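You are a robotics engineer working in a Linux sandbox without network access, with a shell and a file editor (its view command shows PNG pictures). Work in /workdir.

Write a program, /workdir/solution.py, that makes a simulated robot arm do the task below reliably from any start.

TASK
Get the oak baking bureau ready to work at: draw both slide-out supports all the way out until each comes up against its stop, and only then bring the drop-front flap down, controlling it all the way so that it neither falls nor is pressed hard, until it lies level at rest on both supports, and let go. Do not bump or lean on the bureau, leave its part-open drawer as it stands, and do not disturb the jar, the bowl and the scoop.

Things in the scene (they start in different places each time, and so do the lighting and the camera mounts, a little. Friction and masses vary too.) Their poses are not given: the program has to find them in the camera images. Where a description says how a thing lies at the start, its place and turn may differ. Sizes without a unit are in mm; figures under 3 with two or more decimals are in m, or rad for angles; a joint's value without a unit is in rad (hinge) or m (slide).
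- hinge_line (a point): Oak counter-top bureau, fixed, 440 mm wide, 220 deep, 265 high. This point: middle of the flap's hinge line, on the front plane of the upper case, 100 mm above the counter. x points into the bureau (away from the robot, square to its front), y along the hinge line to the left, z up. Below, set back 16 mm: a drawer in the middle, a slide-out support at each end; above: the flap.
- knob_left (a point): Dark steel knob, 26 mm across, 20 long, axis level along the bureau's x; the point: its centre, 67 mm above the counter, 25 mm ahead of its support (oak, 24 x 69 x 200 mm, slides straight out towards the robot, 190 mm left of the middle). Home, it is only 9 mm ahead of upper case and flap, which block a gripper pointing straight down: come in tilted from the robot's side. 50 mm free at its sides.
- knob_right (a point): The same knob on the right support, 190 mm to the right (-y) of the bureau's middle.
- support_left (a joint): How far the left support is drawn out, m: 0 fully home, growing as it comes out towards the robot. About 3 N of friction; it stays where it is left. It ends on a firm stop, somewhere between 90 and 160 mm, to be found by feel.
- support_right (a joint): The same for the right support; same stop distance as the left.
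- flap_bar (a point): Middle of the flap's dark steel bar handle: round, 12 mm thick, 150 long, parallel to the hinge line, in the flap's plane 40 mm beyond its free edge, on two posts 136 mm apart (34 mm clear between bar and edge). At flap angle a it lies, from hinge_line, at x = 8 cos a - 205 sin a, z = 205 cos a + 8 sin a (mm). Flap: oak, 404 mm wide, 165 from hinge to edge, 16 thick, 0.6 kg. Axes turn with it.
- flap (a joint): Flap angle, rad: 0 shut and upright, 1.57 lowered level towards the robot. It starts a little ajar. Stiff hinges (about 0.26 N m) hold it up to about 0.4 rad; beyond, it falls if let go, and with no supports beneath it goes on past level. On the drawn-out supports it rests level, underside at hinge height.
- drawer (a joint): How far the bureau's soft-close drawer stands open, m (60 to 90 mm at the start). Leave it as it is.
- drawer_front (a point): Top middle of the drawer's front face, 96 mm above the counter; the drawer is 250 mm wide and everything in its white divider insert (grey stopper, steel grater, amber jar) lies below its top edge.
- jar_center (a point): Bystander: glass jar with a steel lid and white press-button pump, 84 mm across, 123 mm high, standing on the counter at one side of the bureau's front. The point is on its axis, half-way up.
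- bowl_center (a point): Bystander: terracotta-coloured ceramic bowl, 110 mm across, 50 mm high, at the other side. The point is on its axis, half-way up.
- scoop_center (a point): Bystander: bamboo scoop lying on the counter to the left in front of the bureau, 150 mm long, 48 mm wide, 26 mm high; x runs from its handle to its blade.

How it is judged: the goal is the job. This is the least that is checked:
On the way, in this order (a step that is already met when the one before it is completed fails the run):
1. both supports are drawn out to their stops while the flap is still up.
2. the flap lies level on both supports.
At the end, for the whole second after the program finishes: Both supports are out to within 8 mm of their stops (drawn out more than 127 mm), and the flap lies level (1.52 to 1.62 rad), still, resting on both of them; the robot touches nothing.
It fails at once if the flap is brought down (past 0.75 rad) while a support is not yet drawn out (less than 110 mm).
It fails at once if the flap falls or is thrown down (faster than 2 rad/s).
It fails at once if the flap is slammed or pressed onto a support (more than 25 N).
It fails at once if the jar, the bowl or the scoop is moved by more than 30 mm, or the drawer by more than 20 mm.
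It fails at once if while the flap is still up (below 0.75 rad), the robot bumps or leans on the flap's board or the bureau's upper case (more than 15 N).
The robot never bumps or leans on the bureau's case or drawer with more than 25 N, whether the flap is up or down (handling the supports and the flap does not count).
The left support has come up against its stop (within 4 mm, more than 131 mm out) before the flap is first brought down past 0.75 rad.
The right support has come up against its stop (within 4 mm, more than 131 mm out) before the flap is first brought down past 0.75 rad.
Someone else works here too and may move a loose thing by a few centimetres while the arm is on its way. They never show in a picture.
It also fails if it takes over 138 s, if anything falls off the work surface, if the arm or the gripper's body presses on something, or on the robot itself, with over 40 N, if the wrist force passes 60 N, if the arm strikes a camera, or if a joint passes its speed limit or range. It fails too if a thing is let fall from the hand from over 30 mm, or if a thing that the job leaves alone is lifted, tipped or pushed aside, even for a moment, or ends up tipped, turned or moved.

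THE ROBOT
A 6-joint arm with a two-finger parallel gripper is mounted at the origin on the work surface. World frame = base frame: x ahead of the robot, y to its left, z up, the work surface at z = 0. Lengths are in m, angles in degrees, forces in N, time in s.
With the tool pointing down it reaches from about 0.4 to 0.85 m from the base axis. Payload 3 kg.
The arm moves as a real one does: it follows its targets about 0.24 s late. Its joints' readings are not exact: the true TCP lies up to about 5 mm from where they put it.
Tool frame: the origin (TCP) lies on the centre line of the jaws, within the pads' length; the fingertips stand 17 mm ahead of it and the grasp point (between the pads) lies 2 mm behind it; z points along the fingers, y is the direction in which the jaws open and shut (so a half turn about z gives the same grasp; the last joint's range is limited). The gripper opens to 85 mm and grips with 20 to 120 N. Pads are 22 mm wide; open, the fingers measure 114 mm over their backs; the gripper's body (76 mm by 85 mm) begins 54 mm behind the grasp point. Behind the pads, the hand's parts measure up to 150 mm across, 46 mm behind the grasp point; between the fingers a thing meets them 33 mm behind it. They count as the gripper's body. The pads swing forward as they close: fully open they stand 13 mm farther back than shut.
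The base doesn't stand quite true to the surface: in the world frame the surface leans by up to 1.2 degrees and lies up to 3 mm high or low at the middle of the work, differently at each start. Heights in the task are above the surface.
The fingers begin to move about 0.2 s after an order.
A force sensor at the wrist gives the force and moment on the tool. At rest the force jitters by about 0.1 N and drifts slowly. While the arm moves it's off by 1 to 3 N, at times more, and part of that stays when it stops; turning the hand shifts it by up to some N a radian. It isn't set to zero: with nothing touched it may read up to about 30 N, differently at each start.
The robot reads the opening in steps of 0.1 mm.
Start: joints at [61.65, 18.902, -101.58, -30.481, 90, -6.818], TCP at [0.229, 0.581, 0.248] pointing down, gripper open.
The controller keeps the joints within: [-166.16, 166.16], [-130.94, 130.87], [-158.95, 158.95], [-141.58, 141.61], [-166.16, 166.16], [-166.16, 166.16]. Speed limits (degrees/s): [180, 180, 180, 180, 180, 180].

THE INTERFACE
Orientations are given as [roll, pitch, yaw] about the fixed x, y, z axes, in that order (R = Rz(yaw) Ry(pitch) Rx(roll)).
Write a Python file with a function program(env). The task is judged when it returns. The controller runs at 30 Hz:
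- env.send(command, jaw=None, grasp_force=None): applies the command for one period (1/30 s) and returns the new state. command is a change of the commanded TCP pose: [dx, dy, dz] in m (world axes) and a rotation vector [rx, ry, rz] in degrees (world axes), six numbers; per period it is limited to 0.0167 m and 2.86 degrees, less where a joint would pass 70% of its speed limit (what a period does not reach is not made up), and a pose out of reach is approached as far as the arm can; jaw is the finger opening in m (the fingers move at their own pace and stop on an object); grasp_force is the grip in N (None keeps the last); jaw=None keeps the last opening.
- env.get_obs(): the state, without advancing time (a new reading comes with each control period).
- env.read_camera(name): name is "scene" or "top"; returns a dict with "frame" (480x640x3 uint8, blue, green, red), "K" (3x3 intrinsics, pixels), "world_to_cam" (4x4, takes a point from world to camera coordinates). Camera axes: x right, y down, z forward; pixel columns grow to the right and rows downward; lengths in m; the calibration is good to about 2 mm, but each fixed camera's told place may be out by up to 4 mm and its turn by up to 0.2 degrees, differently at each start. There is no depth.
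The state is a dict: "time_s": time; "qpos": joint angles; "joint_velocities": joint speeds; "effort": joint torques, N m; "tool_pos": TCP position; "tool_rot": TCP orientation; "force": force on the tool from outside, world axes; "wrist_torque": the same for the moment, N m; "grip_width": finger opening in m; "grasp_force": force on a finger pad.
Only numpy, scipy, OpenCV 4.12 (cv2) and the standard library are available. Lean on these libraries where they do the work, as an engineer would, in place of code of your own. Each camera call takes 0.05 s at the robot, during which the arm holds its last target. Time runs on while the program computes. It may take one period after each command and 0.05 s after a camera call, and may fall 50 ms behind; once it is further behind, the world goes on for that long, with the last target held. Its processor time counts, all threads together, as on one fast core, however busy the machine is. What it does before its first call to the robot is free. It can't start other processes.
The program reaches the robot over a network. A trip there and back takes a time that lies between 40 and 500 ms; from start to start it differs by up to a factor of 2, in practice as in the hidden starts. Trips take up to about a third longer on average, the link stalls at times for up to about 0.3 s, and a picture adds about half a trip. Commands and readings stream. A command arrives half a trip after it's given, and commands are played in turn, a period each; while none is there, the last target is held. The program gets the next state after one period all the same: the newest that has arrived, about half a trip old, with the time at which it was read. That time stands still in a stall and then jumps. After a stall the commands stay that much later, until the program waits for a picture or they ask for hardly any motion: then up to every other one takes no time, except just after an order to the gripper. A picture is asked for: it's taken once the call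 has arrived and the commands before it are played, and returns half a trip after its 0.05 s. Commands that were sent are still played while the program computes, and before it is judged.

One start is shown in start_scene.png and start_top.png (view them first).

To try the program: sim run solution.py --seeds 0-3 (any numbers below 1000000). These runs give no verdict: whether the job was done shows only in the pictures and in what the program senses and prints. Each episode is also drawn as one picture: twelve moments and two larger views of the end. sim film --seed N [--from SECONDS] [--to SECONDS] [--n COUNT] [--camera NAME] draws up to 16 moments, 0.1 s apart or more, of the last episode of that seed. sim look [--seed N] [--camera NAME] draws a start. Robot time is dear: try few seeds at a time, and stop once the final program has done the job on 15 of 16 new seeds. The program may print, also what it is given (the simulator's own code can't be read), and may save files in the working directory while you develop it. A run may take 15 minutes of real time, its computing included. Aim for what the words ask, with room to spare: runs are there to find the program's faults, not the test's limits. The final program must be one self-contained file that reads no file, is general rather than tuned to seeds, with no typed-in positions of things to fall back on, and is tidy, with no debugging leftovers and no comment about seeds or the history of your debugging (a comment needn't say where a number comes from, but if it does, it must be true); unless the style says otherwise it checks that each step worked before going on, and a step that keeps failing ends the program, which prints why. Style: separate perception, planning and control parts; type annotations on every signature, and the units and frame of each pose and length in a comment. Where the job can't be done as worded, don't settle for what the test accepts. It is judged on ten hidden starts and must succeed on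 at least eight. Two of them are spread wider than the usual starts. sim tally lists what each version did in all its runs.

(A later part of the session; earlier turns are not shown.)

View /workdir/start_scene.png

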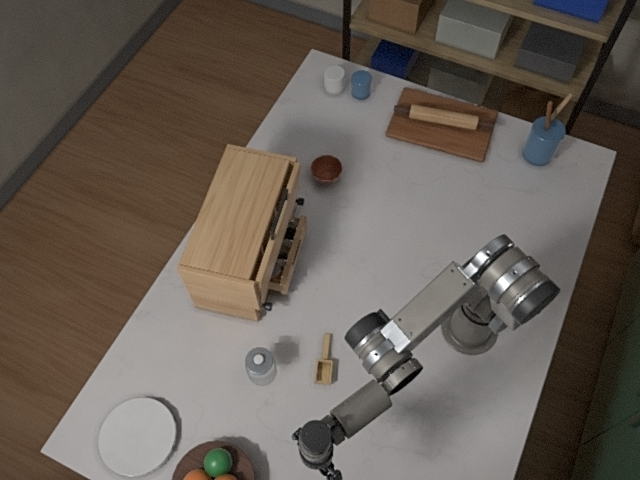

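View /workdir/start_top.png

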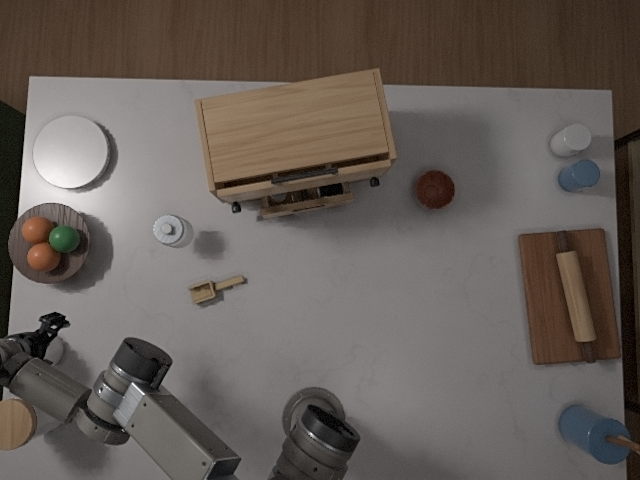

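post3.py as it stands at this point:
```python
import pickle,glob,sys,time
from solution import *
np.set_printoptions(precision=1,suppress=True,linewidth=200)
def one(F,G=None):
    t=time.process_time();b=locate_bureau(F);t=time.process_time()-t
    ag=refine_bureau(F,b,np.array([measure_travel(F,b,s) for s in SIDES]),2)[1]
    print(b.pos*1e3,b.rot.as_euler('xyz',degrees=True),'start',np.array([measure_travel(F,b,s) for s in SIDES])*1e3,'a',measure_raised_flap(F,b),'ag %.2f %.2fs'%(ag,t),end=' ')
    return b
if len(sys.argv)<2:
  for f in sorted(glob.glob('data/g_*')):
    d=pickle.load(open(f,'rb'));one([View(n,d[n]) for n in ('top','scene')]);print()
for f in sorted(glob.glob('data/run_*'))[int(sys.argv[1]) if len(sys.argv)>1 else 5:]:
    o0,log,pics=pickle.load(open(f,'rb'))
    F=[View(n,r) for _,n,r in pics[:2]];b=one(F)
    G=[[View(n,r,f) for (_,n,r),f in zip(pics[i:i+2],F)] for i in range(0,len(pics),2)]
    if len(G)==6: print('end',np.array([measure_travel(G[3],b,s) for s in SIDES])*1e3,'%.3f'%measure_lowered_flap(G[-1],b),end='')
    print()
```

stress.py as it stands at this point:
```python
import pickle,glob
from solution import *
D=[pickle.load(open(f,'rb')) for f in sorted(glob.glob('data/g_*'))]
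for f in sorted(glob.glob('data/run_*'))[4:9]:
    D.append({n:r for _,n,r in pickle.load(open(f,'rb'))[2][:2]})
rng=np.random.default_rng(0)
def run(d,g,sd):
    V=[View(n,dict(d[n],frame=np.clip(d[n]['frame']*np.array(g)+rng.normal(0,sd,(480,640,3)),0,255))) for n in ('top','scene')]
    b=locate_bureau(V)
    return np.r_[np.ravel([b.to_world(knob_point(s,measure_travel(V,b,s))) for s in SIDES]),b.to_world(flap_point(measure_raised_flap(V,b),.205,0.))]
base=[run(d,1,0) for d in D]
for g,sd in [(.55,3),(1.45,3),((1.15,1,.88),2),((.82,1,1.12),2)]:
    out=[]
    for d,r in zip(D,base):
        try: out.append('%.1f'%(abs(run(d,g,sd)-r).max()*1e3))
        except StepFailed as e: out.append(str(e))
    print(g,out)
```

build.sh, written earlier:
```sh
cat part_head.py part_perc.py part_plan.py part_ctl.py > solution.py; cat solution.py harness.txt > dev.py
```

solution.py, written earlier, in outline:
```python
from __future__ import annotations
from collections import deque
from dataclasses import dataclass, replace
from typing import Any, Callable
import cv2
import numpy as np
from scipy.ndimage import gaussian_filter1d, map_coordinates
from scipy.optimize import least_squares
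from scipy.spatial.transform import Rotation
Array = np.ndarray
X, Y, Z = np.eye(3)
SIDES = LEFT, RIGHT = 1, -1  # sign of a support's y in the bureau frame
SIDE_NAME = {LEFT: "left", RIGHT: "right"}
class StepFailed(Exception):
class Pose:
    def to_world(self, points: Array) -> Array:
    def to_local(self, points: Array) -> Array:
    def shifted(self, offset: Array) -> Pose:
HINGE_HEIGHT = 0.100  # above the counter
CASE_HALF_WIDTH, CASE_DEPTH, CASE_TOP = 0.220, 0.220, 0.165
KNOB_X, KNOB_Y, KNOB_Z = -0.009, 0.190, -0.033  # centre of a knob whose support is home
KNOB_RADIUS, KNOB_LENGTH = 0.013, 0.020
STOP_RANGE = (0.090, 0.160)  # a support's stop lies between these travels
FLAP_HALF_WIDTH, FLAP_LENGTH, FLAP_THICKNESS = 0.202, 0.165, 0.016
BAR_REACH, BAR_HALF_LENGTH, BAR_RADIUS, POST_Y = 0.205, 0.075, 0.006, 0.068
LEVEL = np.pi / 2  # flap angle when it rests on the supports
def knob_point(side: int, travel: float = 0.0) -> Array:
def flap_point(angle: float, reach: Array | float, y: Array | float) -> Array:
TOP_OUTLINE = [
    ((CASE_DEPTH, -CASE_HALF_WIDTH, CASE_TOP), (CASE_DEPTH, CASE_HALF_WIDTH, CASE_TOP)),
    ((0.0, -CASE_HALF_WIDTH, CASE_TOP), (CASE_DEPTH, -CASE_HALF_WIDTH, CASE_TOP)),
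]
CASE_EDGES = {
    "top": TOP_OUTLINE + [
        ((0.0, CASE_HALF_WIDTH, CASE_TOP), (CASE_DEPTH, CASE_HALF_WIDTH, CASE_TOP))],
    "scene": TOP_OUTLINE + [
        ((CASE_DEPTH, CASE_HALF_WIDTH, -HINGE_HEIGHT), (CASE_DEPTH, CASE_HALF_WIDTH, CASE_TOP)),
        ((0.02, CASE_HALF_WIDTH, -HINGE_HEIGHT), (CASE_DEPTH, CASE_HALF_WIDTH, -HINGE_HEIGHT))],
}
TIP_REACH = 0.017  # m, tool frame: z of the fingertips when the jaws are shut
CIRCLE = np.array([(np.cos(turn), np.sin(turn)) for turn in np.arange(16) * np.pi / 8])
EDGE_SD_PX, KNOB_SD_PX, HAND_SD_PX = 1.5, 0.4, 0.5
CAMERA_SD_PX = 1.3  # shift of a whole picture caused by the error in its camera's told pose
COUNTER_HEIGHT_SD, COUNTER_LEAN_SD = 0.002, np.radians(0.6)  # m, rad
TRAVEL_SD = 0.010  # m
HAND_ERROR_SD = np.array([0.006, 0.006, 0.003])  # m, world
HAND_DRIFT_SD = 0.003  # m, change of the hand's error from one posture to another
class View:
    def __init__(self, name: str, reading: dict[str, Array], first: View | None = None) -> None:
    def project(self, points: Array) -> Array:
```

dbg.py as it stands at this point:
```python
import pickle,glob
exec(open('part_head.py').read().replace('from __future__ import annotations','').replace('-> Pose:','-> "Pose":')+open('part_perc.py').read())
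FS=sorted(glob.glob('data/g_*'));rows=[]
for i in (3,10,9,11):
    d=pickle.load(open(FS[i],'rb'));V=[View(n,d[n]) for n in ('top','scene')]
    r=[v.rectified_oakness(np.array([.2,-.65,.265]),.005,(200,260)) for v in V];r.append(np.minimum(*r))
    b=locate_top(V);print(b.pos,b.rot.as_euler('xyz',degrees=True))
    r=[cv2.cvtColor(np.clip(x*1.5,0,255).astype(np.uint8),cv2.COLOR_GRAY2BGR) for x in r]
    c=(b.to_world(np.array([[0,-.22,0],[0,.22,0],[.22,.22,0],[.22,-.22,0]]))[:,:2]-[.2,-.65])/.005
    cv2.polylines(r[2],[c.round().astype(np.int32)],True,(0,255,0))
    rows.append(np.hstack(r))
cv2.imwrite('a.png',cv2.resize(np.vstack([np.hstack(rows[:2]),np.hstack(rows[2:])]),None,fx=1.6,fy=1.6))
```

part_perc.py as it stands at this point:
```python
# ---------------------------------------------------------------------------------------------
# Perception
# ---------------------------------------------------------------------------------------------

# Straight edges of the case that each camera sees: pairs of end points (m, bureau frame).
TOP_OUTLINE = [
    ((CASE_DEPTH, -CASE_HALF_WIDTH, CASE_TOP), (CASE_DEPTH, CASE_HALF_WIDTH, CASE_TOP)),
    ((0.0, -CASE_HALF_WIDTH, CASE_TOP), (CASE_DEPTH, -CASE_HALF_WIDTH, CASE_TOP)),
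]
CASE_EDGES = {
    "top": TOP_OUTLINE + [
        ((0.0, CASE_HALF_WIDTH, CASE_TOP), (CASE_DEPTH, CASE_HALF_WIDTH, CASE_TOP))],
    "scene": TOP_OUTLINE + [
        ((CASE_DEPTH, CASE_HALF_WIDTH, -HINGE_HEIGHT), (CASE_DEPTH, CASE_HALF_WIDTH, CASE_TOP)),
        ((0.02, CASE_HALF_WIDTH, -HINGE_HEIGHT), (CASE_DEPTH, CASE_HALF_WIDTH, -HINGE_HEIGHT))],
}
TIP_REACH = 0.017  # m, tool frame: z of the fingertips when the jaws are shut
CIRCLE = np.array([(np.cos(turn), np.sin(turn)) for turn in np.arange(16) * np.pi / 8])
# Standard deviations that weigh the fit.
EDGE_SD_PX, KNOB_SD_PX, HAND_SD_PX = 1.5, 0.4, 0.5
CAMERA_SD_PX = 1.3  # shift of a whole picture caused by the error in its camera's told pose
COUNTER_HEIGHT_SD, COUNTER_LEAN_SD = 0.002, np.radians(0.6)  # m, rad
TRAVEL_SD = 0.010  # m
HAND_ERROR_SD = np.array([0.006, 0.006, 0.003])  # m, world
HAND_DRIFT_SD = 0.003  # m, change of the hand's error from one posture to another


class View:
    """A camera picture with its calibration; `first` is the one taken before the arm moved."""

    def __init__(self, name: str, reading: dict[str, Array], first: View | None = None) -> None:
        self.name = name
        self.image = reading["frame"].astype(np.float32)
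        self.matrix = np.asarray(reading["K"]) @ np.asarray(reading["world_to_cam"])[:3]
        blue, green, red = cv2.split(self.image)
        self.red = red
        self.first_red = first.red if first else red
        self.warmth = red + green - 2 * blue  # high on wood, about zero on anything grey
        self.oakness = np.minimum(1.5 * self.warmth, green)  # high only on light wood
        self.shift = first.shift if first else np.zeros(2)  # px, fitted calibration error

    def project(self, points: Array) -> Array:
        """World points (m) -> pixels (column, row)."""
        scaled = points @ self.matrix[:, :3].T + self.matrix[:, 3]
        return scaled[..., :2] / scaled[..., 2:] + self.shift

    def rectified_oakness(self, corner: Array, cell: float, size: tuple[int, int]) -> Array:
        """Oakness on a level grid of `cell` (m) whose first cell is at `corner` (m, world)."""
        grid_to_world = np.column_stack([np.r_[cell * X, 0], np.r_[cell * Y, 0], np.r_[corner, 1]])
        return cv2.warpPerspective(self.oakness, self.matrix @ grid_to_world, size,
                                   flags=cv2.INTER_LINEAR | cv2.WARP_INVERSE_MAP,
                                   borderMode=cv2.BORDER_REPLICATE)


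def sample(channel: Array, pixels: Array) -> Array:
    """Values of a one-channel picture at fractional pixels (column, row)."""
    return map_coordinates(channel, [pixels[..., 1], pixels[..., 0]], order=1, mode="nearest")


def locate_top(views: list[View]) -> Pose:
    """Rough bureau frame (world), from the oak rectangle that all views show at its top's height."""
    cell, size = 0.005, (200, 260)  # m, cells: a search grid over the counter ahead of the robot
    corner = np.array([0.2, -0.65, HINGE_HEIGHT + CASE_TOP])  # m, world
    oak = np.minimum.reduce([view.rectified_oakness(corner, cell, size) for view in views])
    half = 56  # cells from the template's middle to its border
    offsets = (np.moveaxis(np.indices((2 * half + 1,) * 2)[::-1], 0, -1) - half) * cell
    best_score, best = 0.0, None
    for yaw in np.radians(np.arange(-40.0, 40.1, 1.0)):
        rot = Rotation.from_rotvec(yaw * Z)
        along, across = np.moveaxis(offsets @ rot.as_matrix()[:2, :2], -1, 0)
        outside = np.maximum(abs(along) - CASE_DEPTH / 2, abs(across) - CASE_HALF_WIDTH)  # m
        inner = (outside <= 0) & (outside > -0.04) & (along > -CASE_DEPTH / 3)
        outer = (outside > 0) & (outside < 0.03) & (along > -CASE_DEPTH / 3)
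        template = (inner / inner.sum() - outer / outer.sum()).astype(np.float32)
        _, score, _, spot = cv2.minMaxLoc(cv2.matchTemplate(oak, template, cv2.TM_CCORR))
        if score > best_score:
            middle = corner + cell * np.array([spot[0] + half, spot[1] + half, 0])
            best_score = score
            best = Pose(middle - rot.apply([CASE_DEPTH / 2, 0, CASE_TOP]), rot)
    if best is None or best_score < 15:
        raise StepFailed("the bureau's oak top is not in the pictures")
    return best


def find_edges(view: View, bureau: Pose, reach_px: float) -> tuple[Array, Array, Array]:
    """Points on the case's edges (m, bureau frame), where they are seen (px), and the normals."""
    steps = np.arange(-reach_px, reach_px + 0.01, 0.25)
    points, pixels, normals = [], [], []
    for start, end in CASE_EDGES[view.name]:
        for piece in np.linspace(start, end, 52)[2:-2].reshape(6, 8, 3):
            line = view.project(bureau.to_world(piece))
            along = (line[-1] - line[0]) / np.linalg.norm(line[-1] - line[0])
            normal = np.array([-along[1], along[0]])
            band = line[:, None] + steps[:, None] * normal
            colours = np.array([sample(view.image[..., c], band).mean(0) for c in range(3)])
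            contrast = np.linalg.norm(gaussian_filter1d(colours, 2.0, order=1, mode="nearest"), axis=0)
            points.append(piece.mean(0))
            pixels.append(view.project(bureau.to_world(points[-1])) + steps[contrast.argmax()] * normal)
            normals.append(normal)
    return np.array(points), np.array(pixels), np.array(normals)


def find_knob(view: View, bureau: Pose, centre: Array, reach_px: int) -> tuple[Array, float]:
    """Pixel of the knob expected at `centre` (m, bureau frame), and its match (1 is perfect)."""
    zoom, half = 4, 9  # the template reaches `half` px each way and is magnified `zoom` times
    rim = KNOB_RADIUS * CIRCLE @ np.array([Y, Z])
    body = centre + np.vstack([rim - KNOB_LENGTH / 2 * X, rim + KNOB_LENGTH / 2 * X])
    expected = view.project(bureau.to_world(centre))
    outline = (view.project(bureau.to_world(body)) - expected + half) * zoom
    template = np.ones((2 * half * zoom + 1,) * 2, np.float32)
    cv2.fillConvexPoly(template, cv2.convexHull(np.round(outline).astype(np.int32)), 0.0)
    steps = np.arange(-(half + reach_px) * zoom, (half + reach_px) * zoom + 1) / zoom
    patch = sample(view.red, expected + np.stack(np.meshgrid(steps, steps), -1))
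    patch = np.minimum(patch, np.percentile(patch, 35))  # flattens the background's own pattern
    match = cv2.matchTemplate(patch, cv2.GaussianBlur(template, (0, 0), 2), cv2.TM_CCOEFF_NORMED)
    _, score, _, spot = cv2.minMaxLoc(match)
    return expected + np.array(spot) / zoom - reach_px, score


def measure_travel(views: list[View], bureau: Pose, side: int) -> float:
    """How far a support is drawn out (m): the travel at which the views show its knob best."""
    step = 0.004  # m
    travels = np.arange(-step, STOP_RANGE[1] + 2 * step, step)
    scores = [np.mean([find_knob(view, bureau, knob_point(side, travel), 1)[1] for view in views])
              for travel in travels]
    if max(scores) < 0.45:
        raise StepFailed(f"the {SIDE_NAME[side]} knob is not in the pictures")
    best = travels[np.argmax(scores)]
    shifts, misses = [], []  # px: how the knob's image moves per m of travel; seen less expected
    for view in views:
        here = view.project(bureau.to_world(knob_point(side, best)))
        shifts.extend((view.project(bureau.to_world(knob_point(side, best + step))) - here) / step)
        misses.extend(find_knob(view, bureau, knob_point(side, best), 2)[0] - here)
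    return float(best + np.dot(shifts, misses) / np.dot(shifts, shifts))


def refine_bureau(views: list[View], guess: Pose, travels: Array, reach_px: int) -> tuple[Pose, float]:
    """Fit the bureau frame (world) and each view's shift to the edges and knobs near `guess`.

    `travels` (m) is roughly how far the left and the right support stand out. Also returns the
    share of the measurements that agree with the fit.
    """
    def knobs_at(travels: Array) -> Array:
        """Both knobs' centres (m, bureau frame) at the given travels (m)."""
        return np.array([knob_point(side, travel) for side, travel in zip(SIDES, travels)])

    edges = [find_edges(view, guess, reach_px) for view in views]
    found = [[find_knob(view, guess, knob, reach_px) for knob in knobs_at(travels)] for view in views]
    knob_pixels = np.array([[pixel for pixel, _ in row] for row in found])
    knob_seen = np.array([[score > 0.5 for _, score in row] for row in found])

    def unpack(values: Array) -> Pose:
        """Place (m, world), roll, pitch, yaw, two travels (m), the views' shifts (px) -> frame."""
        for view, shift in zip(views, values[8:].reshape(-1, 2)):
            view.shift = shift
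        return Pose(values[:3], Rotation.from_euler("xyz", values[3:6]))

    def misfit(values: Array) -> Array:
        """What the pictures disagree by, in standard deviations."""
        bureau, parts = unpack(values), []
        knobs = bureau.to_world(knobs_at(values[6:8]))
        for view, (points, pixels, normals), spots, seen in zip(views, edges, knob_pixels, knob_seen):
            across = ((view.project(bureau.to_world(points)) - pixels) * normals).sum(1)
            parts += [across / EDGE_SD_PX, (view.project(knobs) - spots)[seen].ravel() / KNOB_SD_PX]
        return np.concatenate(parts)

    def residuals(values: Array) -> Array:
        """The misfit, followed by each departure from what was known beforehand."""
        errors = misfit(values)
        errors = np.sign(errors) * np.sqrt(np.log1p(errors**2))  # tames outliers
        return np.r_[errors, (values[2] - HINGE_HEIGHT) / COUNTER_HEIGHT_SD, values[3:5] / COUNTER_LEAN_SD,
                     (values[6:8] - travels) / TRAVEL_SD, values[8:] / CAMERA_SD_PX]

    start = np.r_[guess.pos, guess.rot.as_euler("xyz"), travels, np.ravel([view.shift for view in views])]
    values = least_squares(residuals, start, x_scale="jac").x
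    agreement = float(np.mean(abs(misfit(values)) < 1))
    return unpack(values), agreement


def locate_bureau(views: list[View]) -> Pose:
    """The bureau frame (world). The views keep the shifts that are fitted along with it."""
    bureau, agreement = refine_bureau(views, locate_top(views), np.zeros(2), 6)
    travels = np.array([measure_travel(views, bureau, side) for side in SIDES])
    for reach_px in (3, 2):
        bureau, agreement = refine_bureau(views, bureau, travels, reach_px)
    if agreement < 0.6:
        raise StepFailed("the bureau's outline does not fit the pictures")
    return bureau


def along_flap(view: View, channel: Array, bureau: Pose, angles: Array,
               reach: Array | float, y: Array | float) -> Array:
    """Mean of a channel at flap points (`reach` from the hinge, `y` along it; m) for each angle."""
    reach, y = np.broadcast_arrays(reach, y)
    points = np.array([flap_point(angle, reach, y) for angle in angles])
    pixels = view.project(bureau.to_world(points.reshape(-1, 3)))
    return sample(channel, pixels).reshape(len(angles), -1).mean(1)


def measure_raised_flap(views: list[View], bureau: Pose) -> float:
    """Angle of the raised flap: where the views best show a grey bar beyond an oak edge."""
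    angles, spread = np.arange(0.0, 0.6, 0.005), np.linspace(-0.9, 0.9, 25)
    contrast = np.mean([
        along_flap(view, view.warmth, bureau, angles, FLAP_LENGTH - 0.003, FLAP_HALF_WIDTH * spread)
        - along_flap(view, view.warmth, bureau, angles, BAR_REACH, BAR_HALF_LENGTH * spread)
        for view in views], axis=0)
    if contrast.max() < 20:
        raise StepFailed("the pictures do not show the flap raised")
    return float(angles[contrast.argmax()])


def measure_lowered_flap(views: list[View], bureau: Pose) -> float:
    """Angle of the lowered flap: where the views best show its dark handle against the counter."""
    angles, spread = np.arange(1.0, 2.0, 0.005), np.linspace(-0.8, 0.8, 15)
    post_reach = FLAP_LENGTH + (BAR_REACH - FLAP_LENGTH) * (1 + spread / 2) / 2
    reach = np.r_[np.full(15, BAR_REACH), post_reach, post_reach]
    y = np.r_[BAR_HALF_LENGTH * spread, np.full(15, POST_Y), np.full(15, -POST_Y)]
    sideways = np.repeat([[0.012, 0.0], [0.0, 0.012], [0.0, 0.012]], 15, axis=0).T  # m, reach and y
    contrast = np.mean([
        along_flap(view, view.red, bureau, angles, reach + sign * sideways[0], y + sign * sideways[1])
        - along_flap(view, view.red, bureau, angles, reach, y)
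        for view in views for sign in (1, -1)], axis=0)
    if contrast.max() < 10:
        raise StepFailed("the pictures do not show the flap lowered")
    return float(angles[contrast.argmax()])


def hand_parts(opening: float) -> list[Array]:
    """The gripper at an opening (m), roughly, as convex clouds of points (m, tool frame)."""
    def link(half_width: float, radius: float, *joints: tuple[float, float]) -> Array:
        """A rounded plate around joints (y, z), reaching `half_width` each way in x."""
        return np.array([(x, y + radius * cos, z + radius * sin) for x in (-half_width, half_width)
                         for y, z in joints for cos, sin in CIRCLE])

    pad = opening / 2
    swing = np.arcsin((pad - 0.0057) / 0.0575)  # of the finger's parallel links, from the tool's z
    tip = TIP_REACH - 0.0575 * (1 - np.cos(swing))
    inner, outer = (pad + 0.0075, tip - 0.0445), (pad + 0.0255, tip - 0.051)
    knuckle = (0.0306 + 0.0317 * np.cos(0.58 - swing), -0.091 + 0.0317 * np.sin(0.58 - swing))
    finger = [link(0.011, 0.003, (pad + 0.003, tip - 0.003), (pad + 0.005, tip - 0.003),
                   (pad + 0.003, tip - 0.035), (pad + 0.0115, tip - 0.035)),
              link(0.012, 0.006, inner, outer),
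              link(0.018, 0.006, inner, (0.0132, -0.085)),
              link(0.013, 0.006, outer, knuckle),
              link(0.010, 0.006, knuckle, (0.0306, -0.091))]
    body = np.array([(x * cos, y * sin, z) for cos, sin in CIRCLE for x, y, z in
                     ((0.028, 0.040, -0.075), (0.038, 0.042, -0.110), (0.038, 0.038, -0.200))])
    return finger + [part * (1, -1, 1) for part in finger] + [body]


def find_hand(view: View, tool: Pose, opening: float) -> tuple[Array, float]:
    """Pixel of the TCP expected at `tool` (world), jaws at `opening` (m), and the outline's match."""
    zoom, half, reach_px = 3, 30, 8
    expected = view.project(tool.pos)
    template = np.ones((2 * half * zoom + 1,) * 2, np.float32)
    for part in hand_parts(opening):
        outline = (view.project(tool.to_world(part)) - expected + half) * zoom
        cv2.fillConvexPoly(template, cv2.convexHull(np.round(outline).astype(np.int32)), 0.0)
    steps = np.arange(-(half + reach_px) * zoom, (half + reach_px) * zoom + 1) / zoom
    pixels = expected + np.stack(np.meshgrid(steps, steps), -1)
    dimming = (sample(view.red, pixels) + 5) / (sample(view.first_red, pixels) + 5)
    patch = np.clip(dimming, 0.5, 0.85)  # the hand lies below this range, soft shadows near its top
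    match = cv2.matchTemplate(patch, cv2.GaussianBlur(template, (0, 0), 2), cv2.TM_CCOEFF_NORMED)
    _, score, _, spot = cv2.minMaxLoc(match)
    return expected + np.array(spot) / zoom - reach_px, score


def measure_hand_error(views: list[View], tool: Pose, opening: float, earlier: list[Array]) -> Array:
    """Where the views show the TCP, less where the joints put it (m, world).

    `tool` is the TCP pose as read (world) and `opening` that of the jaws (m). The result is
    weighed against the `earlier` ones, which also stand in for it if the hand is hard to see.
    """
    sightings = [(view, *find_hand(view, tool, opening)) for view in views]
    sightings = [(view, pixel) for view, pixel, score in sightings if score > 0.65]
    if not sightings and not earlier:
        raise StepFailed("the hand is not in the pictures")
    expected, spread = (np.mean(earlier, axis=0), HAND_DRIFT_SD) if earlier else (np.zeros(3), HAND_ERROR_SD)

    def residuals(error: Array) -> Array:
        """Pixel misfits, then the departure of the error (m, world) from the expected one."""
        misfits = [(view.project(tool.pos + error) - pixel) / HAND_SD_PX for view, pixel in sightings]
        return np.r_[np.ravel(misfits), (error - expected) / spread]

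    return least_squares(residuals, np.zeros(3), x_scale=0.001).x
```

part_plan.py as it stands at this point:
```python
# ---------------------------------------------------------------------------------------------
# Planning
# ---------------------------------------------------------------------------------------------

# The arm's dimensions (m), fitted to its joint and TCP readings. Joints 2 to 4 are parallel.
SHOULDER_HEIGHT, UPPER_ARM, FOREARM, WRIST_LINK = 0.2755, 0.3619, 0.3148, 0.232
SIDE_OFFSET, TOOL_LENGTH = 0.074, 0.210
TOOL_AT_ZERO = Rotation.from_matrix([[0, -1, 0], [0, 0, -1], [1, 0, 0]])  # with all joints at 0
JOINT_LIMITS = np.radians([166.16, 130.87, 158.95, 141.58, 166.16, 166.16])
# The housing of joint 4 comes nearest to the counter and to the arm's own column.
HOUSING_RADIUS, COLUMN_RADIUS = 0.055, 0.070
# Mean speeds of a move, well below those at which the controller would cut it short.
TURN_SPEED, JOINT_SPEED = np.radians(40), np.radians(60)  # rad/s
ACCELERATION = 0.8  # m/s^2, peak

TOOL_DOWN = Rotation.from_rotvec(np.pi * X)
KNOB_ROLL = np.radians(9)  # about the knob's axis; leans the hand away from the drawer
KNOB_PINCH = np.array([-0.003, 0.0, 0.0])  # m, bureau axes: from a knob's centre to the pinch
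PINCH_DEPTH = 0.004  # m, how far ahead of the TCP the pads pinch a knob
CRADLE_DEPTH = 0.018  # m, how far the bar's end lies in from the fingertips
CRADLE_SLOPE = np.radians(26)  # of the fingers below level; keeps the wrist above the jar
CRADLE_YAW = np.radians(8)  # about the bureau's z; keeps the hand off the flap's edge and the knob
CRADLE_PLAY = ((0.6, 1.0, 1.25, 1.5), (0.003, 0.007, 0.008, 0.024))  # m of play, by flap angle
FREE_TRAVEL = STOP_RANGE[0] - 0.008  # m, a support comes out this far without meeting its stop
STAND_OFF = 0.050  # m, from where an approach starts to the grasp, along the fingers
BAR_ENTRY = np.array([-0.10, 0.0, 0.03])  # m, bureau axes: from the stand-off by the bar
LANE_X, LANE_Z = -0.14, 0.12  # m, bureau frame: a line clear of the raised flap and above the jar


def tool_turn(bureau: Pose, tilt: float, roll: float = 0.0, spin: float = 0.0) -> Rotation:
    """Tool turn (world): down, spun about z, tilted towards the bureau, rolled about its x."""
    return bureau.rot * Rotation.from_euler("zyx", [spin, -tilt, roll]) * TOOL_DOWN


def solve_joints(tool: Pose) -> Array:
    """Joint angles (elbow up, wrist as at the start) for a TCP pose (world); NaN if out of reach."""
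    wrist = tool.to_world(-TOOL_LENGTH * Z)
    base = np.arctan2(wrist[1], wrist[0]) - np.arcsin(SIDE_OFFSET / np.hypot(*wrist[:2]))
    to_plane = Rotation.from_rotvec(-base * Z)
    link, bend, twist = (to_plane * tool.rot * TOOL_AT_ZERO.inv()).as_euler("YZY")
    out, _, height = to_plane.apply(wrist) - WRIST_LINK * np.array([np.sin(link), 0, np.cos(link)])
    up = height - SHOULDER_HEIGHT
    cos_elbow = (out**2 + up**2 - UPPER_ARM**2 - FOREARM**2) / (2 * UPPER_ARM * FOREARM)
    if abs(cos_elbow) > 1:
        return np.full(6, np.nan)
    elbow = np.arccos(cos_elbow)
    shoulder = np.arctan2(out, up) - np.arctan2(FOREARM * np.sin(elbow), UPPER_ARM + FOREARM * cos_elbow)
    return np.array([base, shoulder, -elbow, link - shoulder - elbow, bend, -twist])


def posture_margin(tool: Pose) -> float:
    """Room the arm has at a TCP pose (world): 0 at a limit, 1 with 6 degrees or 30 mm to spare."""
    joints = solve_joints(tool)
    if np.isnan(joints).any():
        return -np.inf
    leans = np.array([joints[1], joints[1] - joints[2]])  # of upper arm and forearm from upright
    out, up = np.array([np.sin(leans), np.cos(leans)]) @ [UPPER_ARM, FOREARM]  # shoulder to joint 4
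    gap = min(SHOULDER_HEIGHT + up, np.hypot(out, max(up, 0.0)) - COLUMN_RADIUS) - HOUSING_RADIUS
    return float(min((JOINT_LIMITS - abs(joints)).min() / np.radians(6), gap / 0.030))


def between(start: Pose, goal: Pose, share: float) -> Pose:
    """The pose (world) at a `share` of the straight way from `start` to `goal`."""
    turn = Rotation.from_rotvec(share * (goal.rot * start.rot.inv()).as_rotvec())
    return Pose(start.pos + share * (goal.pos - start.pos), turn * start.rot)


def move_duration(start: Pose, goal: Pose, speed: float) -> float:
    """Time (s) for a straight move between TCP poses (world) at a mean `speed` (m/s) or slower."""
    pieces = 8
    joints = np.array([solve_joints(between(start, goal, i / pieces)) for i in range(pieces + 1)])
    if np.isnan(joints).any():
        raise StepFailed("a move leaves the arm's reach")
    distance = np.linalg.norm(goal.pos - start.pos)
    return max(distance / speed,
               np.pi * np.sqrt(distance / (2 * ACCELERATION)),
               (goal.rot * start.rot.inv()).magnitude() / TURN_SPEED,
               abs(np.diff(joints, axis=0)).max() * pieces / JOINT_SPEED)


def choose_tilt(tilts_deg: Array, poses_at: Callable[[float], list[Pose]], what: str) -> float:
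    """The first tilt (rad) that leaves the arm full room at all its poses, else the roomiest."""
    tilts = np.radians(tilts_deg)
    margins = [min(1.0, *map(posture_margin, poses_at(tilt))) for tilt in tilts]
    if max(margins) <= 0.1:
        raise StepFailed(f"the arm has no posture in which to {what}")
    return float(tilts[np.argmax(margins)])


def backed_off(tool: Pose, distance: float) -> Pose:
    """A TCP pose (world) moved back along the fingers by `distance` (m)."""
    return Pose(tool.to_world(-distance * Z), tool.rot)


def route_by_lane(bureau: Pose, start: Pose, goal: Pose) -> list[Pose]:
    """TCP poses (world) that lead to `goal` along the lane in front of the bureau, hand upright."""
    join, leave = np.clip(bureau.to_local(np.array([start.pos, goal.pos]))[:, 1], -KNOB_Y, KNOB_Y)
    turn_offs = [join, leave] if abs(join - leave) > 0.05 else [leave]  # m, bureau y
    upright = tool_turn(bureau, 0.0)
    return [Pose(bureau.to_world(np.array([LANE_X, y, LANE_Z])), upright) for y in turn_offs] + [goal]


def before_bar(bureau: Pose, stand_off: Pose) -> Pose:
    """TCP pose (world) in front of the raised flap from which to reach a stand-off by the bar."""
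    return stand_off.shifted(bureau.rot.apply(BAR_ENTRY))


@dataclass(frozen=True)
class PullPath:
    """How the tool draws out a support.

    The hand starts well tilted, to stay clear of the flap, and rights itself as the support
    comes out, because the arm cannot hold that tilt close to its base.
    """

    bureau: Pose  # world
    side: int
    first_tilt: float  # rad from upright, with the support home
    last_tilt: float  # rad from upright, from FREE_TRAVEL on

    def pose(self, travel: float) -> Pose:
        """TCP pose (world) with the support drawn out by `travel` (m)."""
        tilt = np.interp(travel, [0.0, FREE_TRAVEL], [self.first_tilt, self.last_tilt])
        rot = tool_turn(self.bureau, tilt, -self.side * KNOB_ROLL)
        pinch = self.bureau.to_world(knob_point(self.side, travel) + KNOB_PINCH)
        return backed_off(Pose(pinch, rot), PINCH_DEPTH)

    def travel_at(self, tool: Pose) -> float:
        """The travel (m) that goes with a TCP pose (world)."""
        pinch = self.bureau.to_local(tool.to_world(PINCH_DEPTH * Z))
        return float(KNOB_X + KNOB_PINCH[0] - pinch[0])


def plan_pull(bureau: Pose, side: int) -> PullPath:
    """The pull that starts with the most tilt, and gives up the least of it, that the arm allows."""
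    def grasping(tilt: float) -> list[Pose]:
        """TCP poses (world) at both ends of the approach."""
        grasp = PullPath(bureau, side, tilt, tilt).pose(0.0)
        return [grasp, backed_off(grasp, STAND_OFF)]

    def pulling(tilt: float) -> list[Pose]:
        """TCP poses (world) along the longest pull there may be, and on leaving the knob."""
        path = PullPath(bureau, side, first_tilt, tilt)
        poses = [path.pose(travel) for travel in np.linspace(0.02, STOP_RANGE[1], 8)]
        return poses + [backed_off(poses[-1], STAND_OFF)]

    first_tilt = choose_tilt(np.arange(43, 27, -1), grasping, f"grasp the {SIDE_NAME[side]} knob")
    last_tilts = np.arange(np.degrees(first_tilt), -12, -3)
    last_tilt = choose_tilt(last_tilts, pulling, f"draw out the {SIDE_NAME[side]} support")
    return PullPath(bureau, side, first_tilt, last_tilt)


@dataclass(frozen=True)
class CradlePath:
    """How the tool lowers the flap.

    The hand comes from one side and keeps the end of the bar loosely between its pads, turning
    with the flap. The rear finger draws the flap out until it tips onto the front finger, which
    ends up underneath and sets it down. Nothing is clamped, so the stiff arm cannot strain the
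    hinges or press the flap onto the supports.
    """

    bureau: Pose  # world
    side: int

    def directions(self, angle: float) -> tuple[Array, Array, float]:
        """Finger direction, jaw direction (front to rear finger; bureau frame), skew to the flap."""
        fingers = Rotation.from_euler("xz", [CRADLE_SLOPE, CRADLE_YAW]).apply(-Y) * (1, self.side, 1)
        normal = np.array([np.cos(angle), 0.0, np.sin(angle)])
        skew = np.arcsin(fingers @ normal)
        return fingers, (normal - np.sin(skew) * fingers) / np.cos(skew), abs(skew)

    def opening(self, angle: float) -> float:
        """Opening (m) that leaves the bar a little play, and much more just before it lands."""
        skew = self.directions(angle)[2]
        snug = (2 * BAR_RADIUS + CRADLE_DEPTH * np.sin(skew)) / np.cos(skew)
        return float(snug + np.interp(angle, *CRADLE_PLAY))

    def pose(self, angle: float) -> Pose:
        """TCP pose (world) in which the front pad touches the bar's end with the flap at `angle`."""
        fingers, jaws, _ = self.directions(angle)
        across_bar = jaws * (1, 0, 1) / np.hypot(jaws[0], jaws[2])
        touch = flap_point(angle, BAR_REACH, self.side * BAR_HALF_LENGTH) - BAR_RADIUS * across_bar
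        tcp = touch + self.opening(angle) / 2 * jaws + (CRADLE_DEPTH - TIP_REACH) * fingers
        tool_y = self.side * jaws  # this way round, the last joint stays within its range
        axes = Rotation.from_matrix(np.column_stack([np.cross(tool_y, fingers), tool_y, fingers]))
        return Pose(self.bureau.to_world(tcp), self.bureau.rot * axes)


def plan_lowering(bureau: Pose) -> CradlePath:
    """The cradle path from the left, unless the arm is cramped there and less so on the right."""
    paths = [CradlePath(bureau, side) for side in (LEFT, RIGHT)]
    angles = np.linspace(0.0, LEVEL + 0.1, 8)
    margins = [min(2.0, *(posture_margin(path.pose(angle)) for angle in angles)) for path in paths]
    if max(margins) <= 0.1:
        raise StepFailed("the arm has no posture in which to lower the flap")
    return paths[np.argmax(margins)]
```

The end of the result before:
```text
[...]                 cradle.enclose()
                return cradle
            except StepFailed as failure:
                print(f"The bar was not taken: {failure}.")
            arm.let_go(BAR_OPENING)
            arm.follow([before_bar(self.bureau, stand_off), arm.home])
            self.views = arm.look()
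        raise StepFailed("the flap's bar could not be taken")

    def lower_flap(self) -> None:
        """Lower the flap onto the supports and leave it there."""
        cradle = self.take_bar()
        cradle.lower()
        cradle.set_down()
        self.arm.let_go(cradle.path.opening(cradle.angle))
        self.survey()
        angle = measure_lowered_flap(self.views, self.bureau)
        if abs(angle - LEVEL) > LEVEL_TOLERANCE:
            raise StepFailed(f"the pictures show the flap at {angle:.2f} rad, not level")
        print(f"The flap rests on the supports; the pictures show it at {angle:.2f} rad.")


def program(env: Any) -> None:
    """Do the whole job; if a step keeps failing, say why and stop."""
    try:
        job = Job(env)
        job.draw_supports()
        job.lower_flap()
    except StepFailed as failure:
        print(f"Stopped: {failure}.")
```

```bash
cd /workdir && cat > wb.py <<'E'
import pickle,glob,numpy as np
np.set_printoptions(precision=2,suppress=True,linewidth=200)
D=[pickle.load(open(f,'rb')) for f in sorted(glob.glob('data/g_*'))]
for f in sorted(glob.glob('data/run_*'))[4:9]:
    D.append({n:r for _,n,r in pickle.load(open(f,'rb'))[2][:2]})
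for d in D:
    print([ (np.median(d[n]['frame'][::4,::4].reshape(-1,3),0), np.median(d[n]['frame'][120:360:4,160:480:4].reshape(-1,3),0)) for n in ('top','scene')])
E
python3 wb.py; sim tally | tail -30
```

View /workdir/start_scene.png

View /workdir/start_top.png

```text
[(array([102., 109., 113.]), array([114., 127., 130.])), (array([ 89.,  97., 103.]), array([110., 126., 128.]))]
[(array([ 97., 107., 111.]), array([124., 130., 135.])), (array([80., 86., 93.]), array([115., 127., 134.]))]
[(array([ 88.,  94., 100.]), array([119., 120., 129.])), (array([71., 78., 91.]), array([120., 131., 143.]))]
[(array([ 93.,  99., 101.]), array([111., 118., 119.])), (array([76., 86., 98.]), array([114., 132., 135.]))]
[(array([ 93., 101., 102.]), array([130., 130., 132.])), (array([89., 98., 99.]), array([117., 130., 137.]))]
[(array([ 95., 101., 104.]), array([110., 112., 119.])), (array([103., 112., 116.]), array([108., 117., 126.]))]
[(array([ 86.,  97., 102.]), array([123., 129., 130.])), (array([73., 80., 92.]), array([120., 129., 134.]))]
[(array([ 90.,  96., 100.]), array([111., 116., 125.])), (array([ 97., 105., 108.]), array([109. , 123. , 129.5]))]
[(array([ 96., 103., 108.]), array([128., 128., 133.])), (array([80., 89., 94.]), array([118., 128., 138.]))]
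[(array([ 93., 105., 110.]), array([124., 129., 133.])), (array([79., 85., 97.]), array([124., 136., 144.]))]
[(array([88., 98., 99.]), array([119., 121., 123.])), (array([79., 87., 94.]), array([122., 128., 133.]))]
[(array([ 95., 106., 110.]), array([131., 135., 139.])), (array([74., 81., 94.]), array([122., 131., 142.]))]
[(array([ 96., 105., 110.]), array([111.5, 117. , 129. ])), (array([ 72.,  87., 104.]), array([105., 120., 130.]))]
[(array([102., 109., 113.]), array([114., 127., 130.])), (array([ 89.,  97., 103.]), array([110., 127., 128.]))]
[(array([ 89.,  99., 106.]), array([120., 122., 127.])), (array([ 89.,  96., 102.]), array([121., 126., 136.]))]
[(array([108., 113., 116.]), array([118., 126., 135.])), (array([101., 110., 113.]), array([113., 127., 130.]))]
[(array([ 87.,  94., 101.]), array([123., 123., 126.])), (array([79., 88., 93.]), array([122., 129., 137.]))]
version 1, grab.py: 2 runs, on seeds 0-1; peak wrist force 0 N, highest fall 0 mm, largest shift of a thing to be left alone 0 mm
version 2, kin.py: 1 runs, on seeds 2; peak wrist force 1 N, highest fall 0 mm, largest shift of a thing to be left alone 0 mm
version 3, grab.py: 9 runs, on seeds 3-11; peak wrist force 0 N, highest fall 0 mm, largest shift of a thing to be left alone 0 mm
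version 4, dev.py: 1 runs, on seeds 1; peak wrist force 50 N, highest fall 0 mm, largest shift of a thing to be left alone 0 mm
version 5, dev.py: 1 runs, on seeds 1; peak wrist force 46 N, highest fall 0 mm, largest shift of a thing to be left alone 0 mm
version 6, dev.py: 1 runs, on seeds 1; peak wrist force 28 N, highest fall 0 mm, largest shift of a thing to be left alone 0 mm
version 7, dev.py: 1 runs, on seeds 1; peak wrist force 39 N, highest fall 0 mm, largest shift of a thing to be left alone 0 mm
version 8, exp.py: 1 runs, on seeds 12; peak wrist force 4 N, highest fall 0 mm, largest shift of a thing to be left alone 0 mm
version 9, dev.py: 1 runs, on seeds 1; peak wrist force 29 N, highest fall 0 mm, largest shift of a thing to be left alone 0 mm
version 10, dev.py: 3 runs, on seeds 20-22; peak wrist force 31 N, highest fall 0 mm, largest shift of a thing to be left alone 0 mm
version 11, exp.py: 1 runs, on seeds 2; peak wrist force 23 N, highest fall 0 mm, largest shift of a thing to be left alone 0 mm
The program as it stands hasn't run.
```

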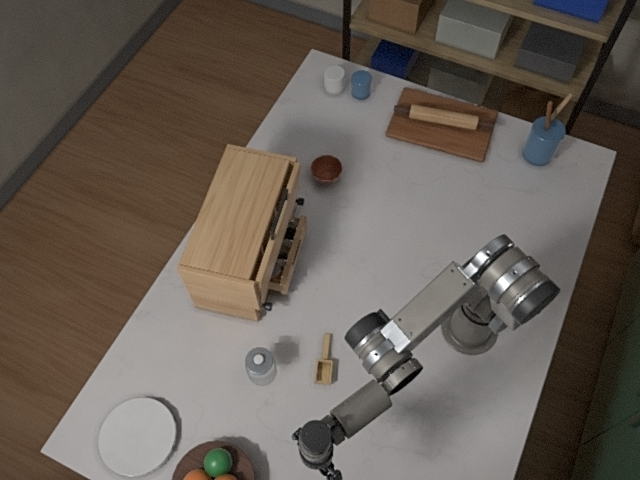

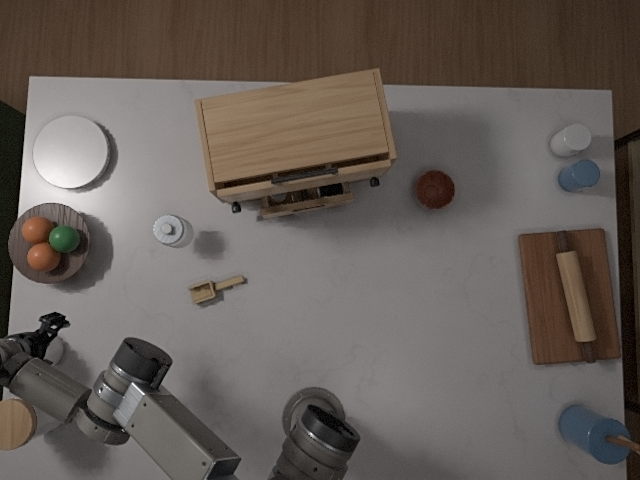

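```bash
cd /workdir && python3 - <<'E'
import re
s=open('part_perc.py').read()
old=s[s.index("class View:"):s.index("    def project(self")]
new='''class View:
    """A camera picture with its calibration; `first` is the one taken before the arm moved."""

    def __init__(self, name: str, reading: dict[str, Array], first: View | None = None) -> None:
        self.name = name
        self.matrix = np.asarray(reading["K"]) @ np.asarray(reading["world_to_cam"])[:3]
        self.shift = first.shift if first else np.zeros(2)  # px, fitted calibration error
        frame = reading["frame"].astype(np.float32)
        self.gains = first.gains if first else self.white_balance(frame)
        self.image = frame * self.gains
        blue, green, red = cv2.split(self.image)
        self.red = red
        self.first_red = first.red if first else red
        self.warmth = red + green - 2 * blue  # high on wood, about zero on anything grey
        self.oakness = np.minimum(1.5 * self.warmth, green)  # high only on light wood

    def white_balance(self, frame: Array) -> Array:
        """Gains (blue, green, red) that turn the counter a standard grey, whatever the light."""
        pixels = self.project(COUNTER_PATCH)
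        counter = [np.median(sample(channel, pixels)) for channel in cv2.split(frame)]
        return (COUNTER_COLOUR / np.maximum(counter, 1.0)).astype(np.float32)

'''
s=s.replace(old,new)
s=s.replace('''TIP_REACH = 0.017''','''# Points (m, world) on the work surface just ahead of the robot, most of which are bare counter.
COUNTER_PATCH = np.mgrid[0.15:0.5:12j, -0.4:0.4:24j, 0:0:1j].reshape(3, -1).T
COUNTER_COLOUR = np.array([130.0, 130.0, 135.0])  # blue, green, red
TIP_REACH = 0.017''')
open('part_perc.py','w').write(s)
s=open('part_plan.py').read()
s=s.replace('''def tool_turn(bureau: Pose, tilt: float, roll: float = 0.0, spin: float = 0.0) -> Rotation:
    """Tool turn (world): down, spun about z, tilted towards the bureau, rolled about its x."""
    return bureau.rot * Rotation.from_euler("zyx", [spin, -tilt, roll]) * TOOL_DOWN''','''def tool_turn(bureau: Pose, tilt: float, roll: float = 0.0) -> Rotation:
    """Tool turn (world): pointing down, then tilted towards the bureau and rolled about its x."""
    return bureau.rot * Rotation.from_euler("yx", [-tilt, roll]) * TOOL_DOWN''')
open('part_plan.py','w').write(s)
E
python3 post3.py > /tmp/before.txt; sh build.sh; python3 post3.py > /tmp/after.txt; paste -d'\n' /tmp/before.txt /tmp/after.txt; python3 stress.py
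python3 - <<'E'
import pickle,glob
from solution import *
for f in sorted(glob.glob('data/g_*')):
    d=pickle.load(open(f,'rb'));print([np.round(COUNTER_COLOUR/View(n,d[n]).gains) for n in ('top','scene')])
E
```

```text
[609.1 117.6  98.6] [ 0.3  0.3 13.9] start [-2.7  1.7] a 0.12 ag 0.96 0.77s 
[609.1 117.6  98.6] [ 0.3  0.3 13.9] start [-2.7  1.7] a 0.125 ag 0.96 0.81s 
[650.3  26.7  99.6] [0.6 0.1 2.3] start [-0.9 -1.9] a 0.16 ag 1.00 0.76s 
[650.3  26.7  99.6] [0.6 0.1 2.3] start [-1.1 -1.9] a 0.16 ag 1.00 0.82s 
[595.3 -65.7  98.5] [  0.7   0.2 -15. ] start [-2.8 -2.4] a 0.18 ag 0.98 0.85s 
[595.3 -65.8  98.5] [  0.7   0.2 -15. ] start [-2.8 -2.4] a 0.18 ag 0.98 0.76s 
[604.8  34.6  98.5] [ 0.6  0.3 -4. ] start [-2.8  0.4] a 0.15 ag 0.94 0.70s 
[604.8  34.6  98.5] [ 0.6  0.3 -4. ] start [-2.8  0.4] a 0.15 ag 0.94 0.95s 
[644.3 -35.8  99.8] [0.2 0.  4.4] start [-4. -4.] a 0.19 ag 1.00 0.80s 
[644.3 -35.8  99.8] [ 0.2 -0.   4.4] start [-4. -4.] a 0.19 ag 1.00 0.94s 
[663.1 -65.3  99.1] [ 0.2  0.2 -1.6] start [-0.2  2.6] a 0.105 ag 1.00 0.98s 
[663.1 -65.3  99.1] [ 0.2  0.2 -1.6] start [-0.2  2.6] a 0.105 ag 1.00 0.93s 
[668.9  -0.2  98.5] [ 0.1  0.3 -1.6] start [-1.7  1.9] a 0.21 ag 0.98 0.85s 
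[668.9  -0.2  98.5] [ 0.1  0.3 -1.6] start [-1.7  1.9] a 0.20500000000000002 ag 0.98 0.93s 
[611.   42.9  99.2] [0.2 0.3 3. ] start [-0.1  3.4] a 0.165 ag 1.00 0.88s 
[611.   42.9  99.2] [0.2 0.3 3. ] start [-0.1  3.4] a 0.165 ag 1.00 0.78s 
[657.4  40.3  99.6] [ 0.5  0.1 -0.4] start [ 1.1 -2.4] a 0.20500000000000002 ag 0.98 0.89s 
[657.4  40.3  99.6] [ 0.5  0.1 -0.4] start [ 1.1 -2.4] a 0.20500000000000002 ag 0.98 0.93s 
[634.1 -77.8  98.5] [ 0.1  0.3 -4. ] start [-1.   0.7] a 0.17500000000000002 ag 0.94 0.84s 
[634.1 -77.8  98.5] [ 0.1  0.3 -4. ] start [-1.   0.7] a 0.17500000000000002 ag 0.94 0.87s 
[652.  -61.1  98.5] [ 0.4  0.3 -6.9] start [ 0.7 -1. ] a 0.18 ag 1.00 0.81s 
[652.  -61.1  98.5] [ 0.4  0.3 -6.9] start [ 0.7 -1. ] a 0.18 ag 1.00 0.81s 
[643.4 -31.2  98.9] [ 0.1  0.1 -6.8] start [-3.5  0.9] a 0.16 ag 0.98 0.87s 
[643.4 -31.2  98.9] [ 0.1  0.1 -6.8] start [-3.5  0.9] a 0.16 ag 0.98 0.87s 
[609.1 117.6  98.5] [ 0.3  0.3 13.9] start [-2.7  1.7] a 0.12 ag 0.94 0.86s end [129.7 132.8] 1.595
[609.1 117.6  98.5] [ 0.3  0.3 13.9] start [-2.7  1.7] a 0.12 ag 0.94 0.93s end [129.7 132.8] 1.595
[667.   46.5  98.8] [-0.2  0.4 -2.8] start [-1.9  1. ] a 0.1 ag 0.98 0.77s end [131.2 134.6] 1.570
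[667.   46.5  98.8] [-0.2  0.4 -2.8] start [-1.9  1. ] a 0.1 ag 0.98 0.89s end [131.2 134.6] 1.570
[634.1   7.3  99. ] [-0.1  0.4  6.8] start [ 1.8 -0.3] a 0.09 ag 1.00 0.90s end [130.7 132.3] 1.590
[634.1   7.3  99. ] [-0.1  0.4  6.8] start [ 1.8 -0.3] a 0.09 ag 1.00 0.86s end [130.7 132.3] 1.590
[658.  -11.5 100.8] [-0.4 -0.1 -2. ] start [-4.7 -1.2] a 0.095 ag 1.00 0.99s end [132.2 134. ] 1.570
[658.1 -11.5 100.7] [-0.5 -0.2 -2. ] start [-4.9 -0.9] a 0.095 ag 1.00 0.87s end [132.6 134. ] 1.570
[595.2 -65.9  98.6] [  0.7   0.2 -15. ] start [-3.1 -2.4] a 0.18 ag 0.98 0.93s 
[595.3 -65.8  98.4] [  0.7   0.2 -15. ] start [-2.9 -2.4] a 0.18 ag 0.98 0.92s 
0.55 ['0.8', '0.5', '0.5', '0.3', '0.3', '1.1', '0.4', '1.4', '1.0', '0.4', '0.4', '0.3', '2.0', '0.9', '0.1', '1.3', '0.9']
1.45 ['0.1', '0.4', '0.7', '0.8', '0.1', '0.3', '1.3', '0.8', '0.5', '0.3', '0.1', '0.2', '0.3', '1.0', '0.3', '0.6', '0.5']
(1.15, 1, 0.88) ['0.1', '0.4', '0.3', '0.2', '1.0', '0.6', '0.1', '0.2', '0.3', '0.3', '0.1', '0.5', '0.2', '1.0', '0.3', '0.7', '1.0']
(0.82, 1, 1.12) ['0.1', '1.0', '0.4', '0.3', '2.0', '0.2', '0.4', '1.0', '0.3', '1.1', '1.0', '0.2', '0.3', '0.8', '0.2', '0.5', '0.4']
[array([121., 122., 122.]), array([117., 118., 119.])]
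[array([128., 135., 136.]), array([132., 139., 137.])]
[array([122., 123., 128.]), array([135., 139., 146.])]
[array([118., 119., 119.]), array([132., 136., 138.])]
[array([133., 134., 134.]), array([136., 140., 140.])]
[array([130., 131., 130.]), array([126., 130., 132.])]
[array([126., 132., 133.]), array([131., 139., 140.])]
[array([119., 122., 126.]), array([126., 131., 133.])]
[array([131., 132., 134.]), array([137., 141., 144.])]
[array([126., 130., 133.]), array([141., 146., 147.])]
[array([123., 125., 123.]), array([133., 136., 134.])]
[array([133., 136., 139.]), array([137., 140., 145.])]
```

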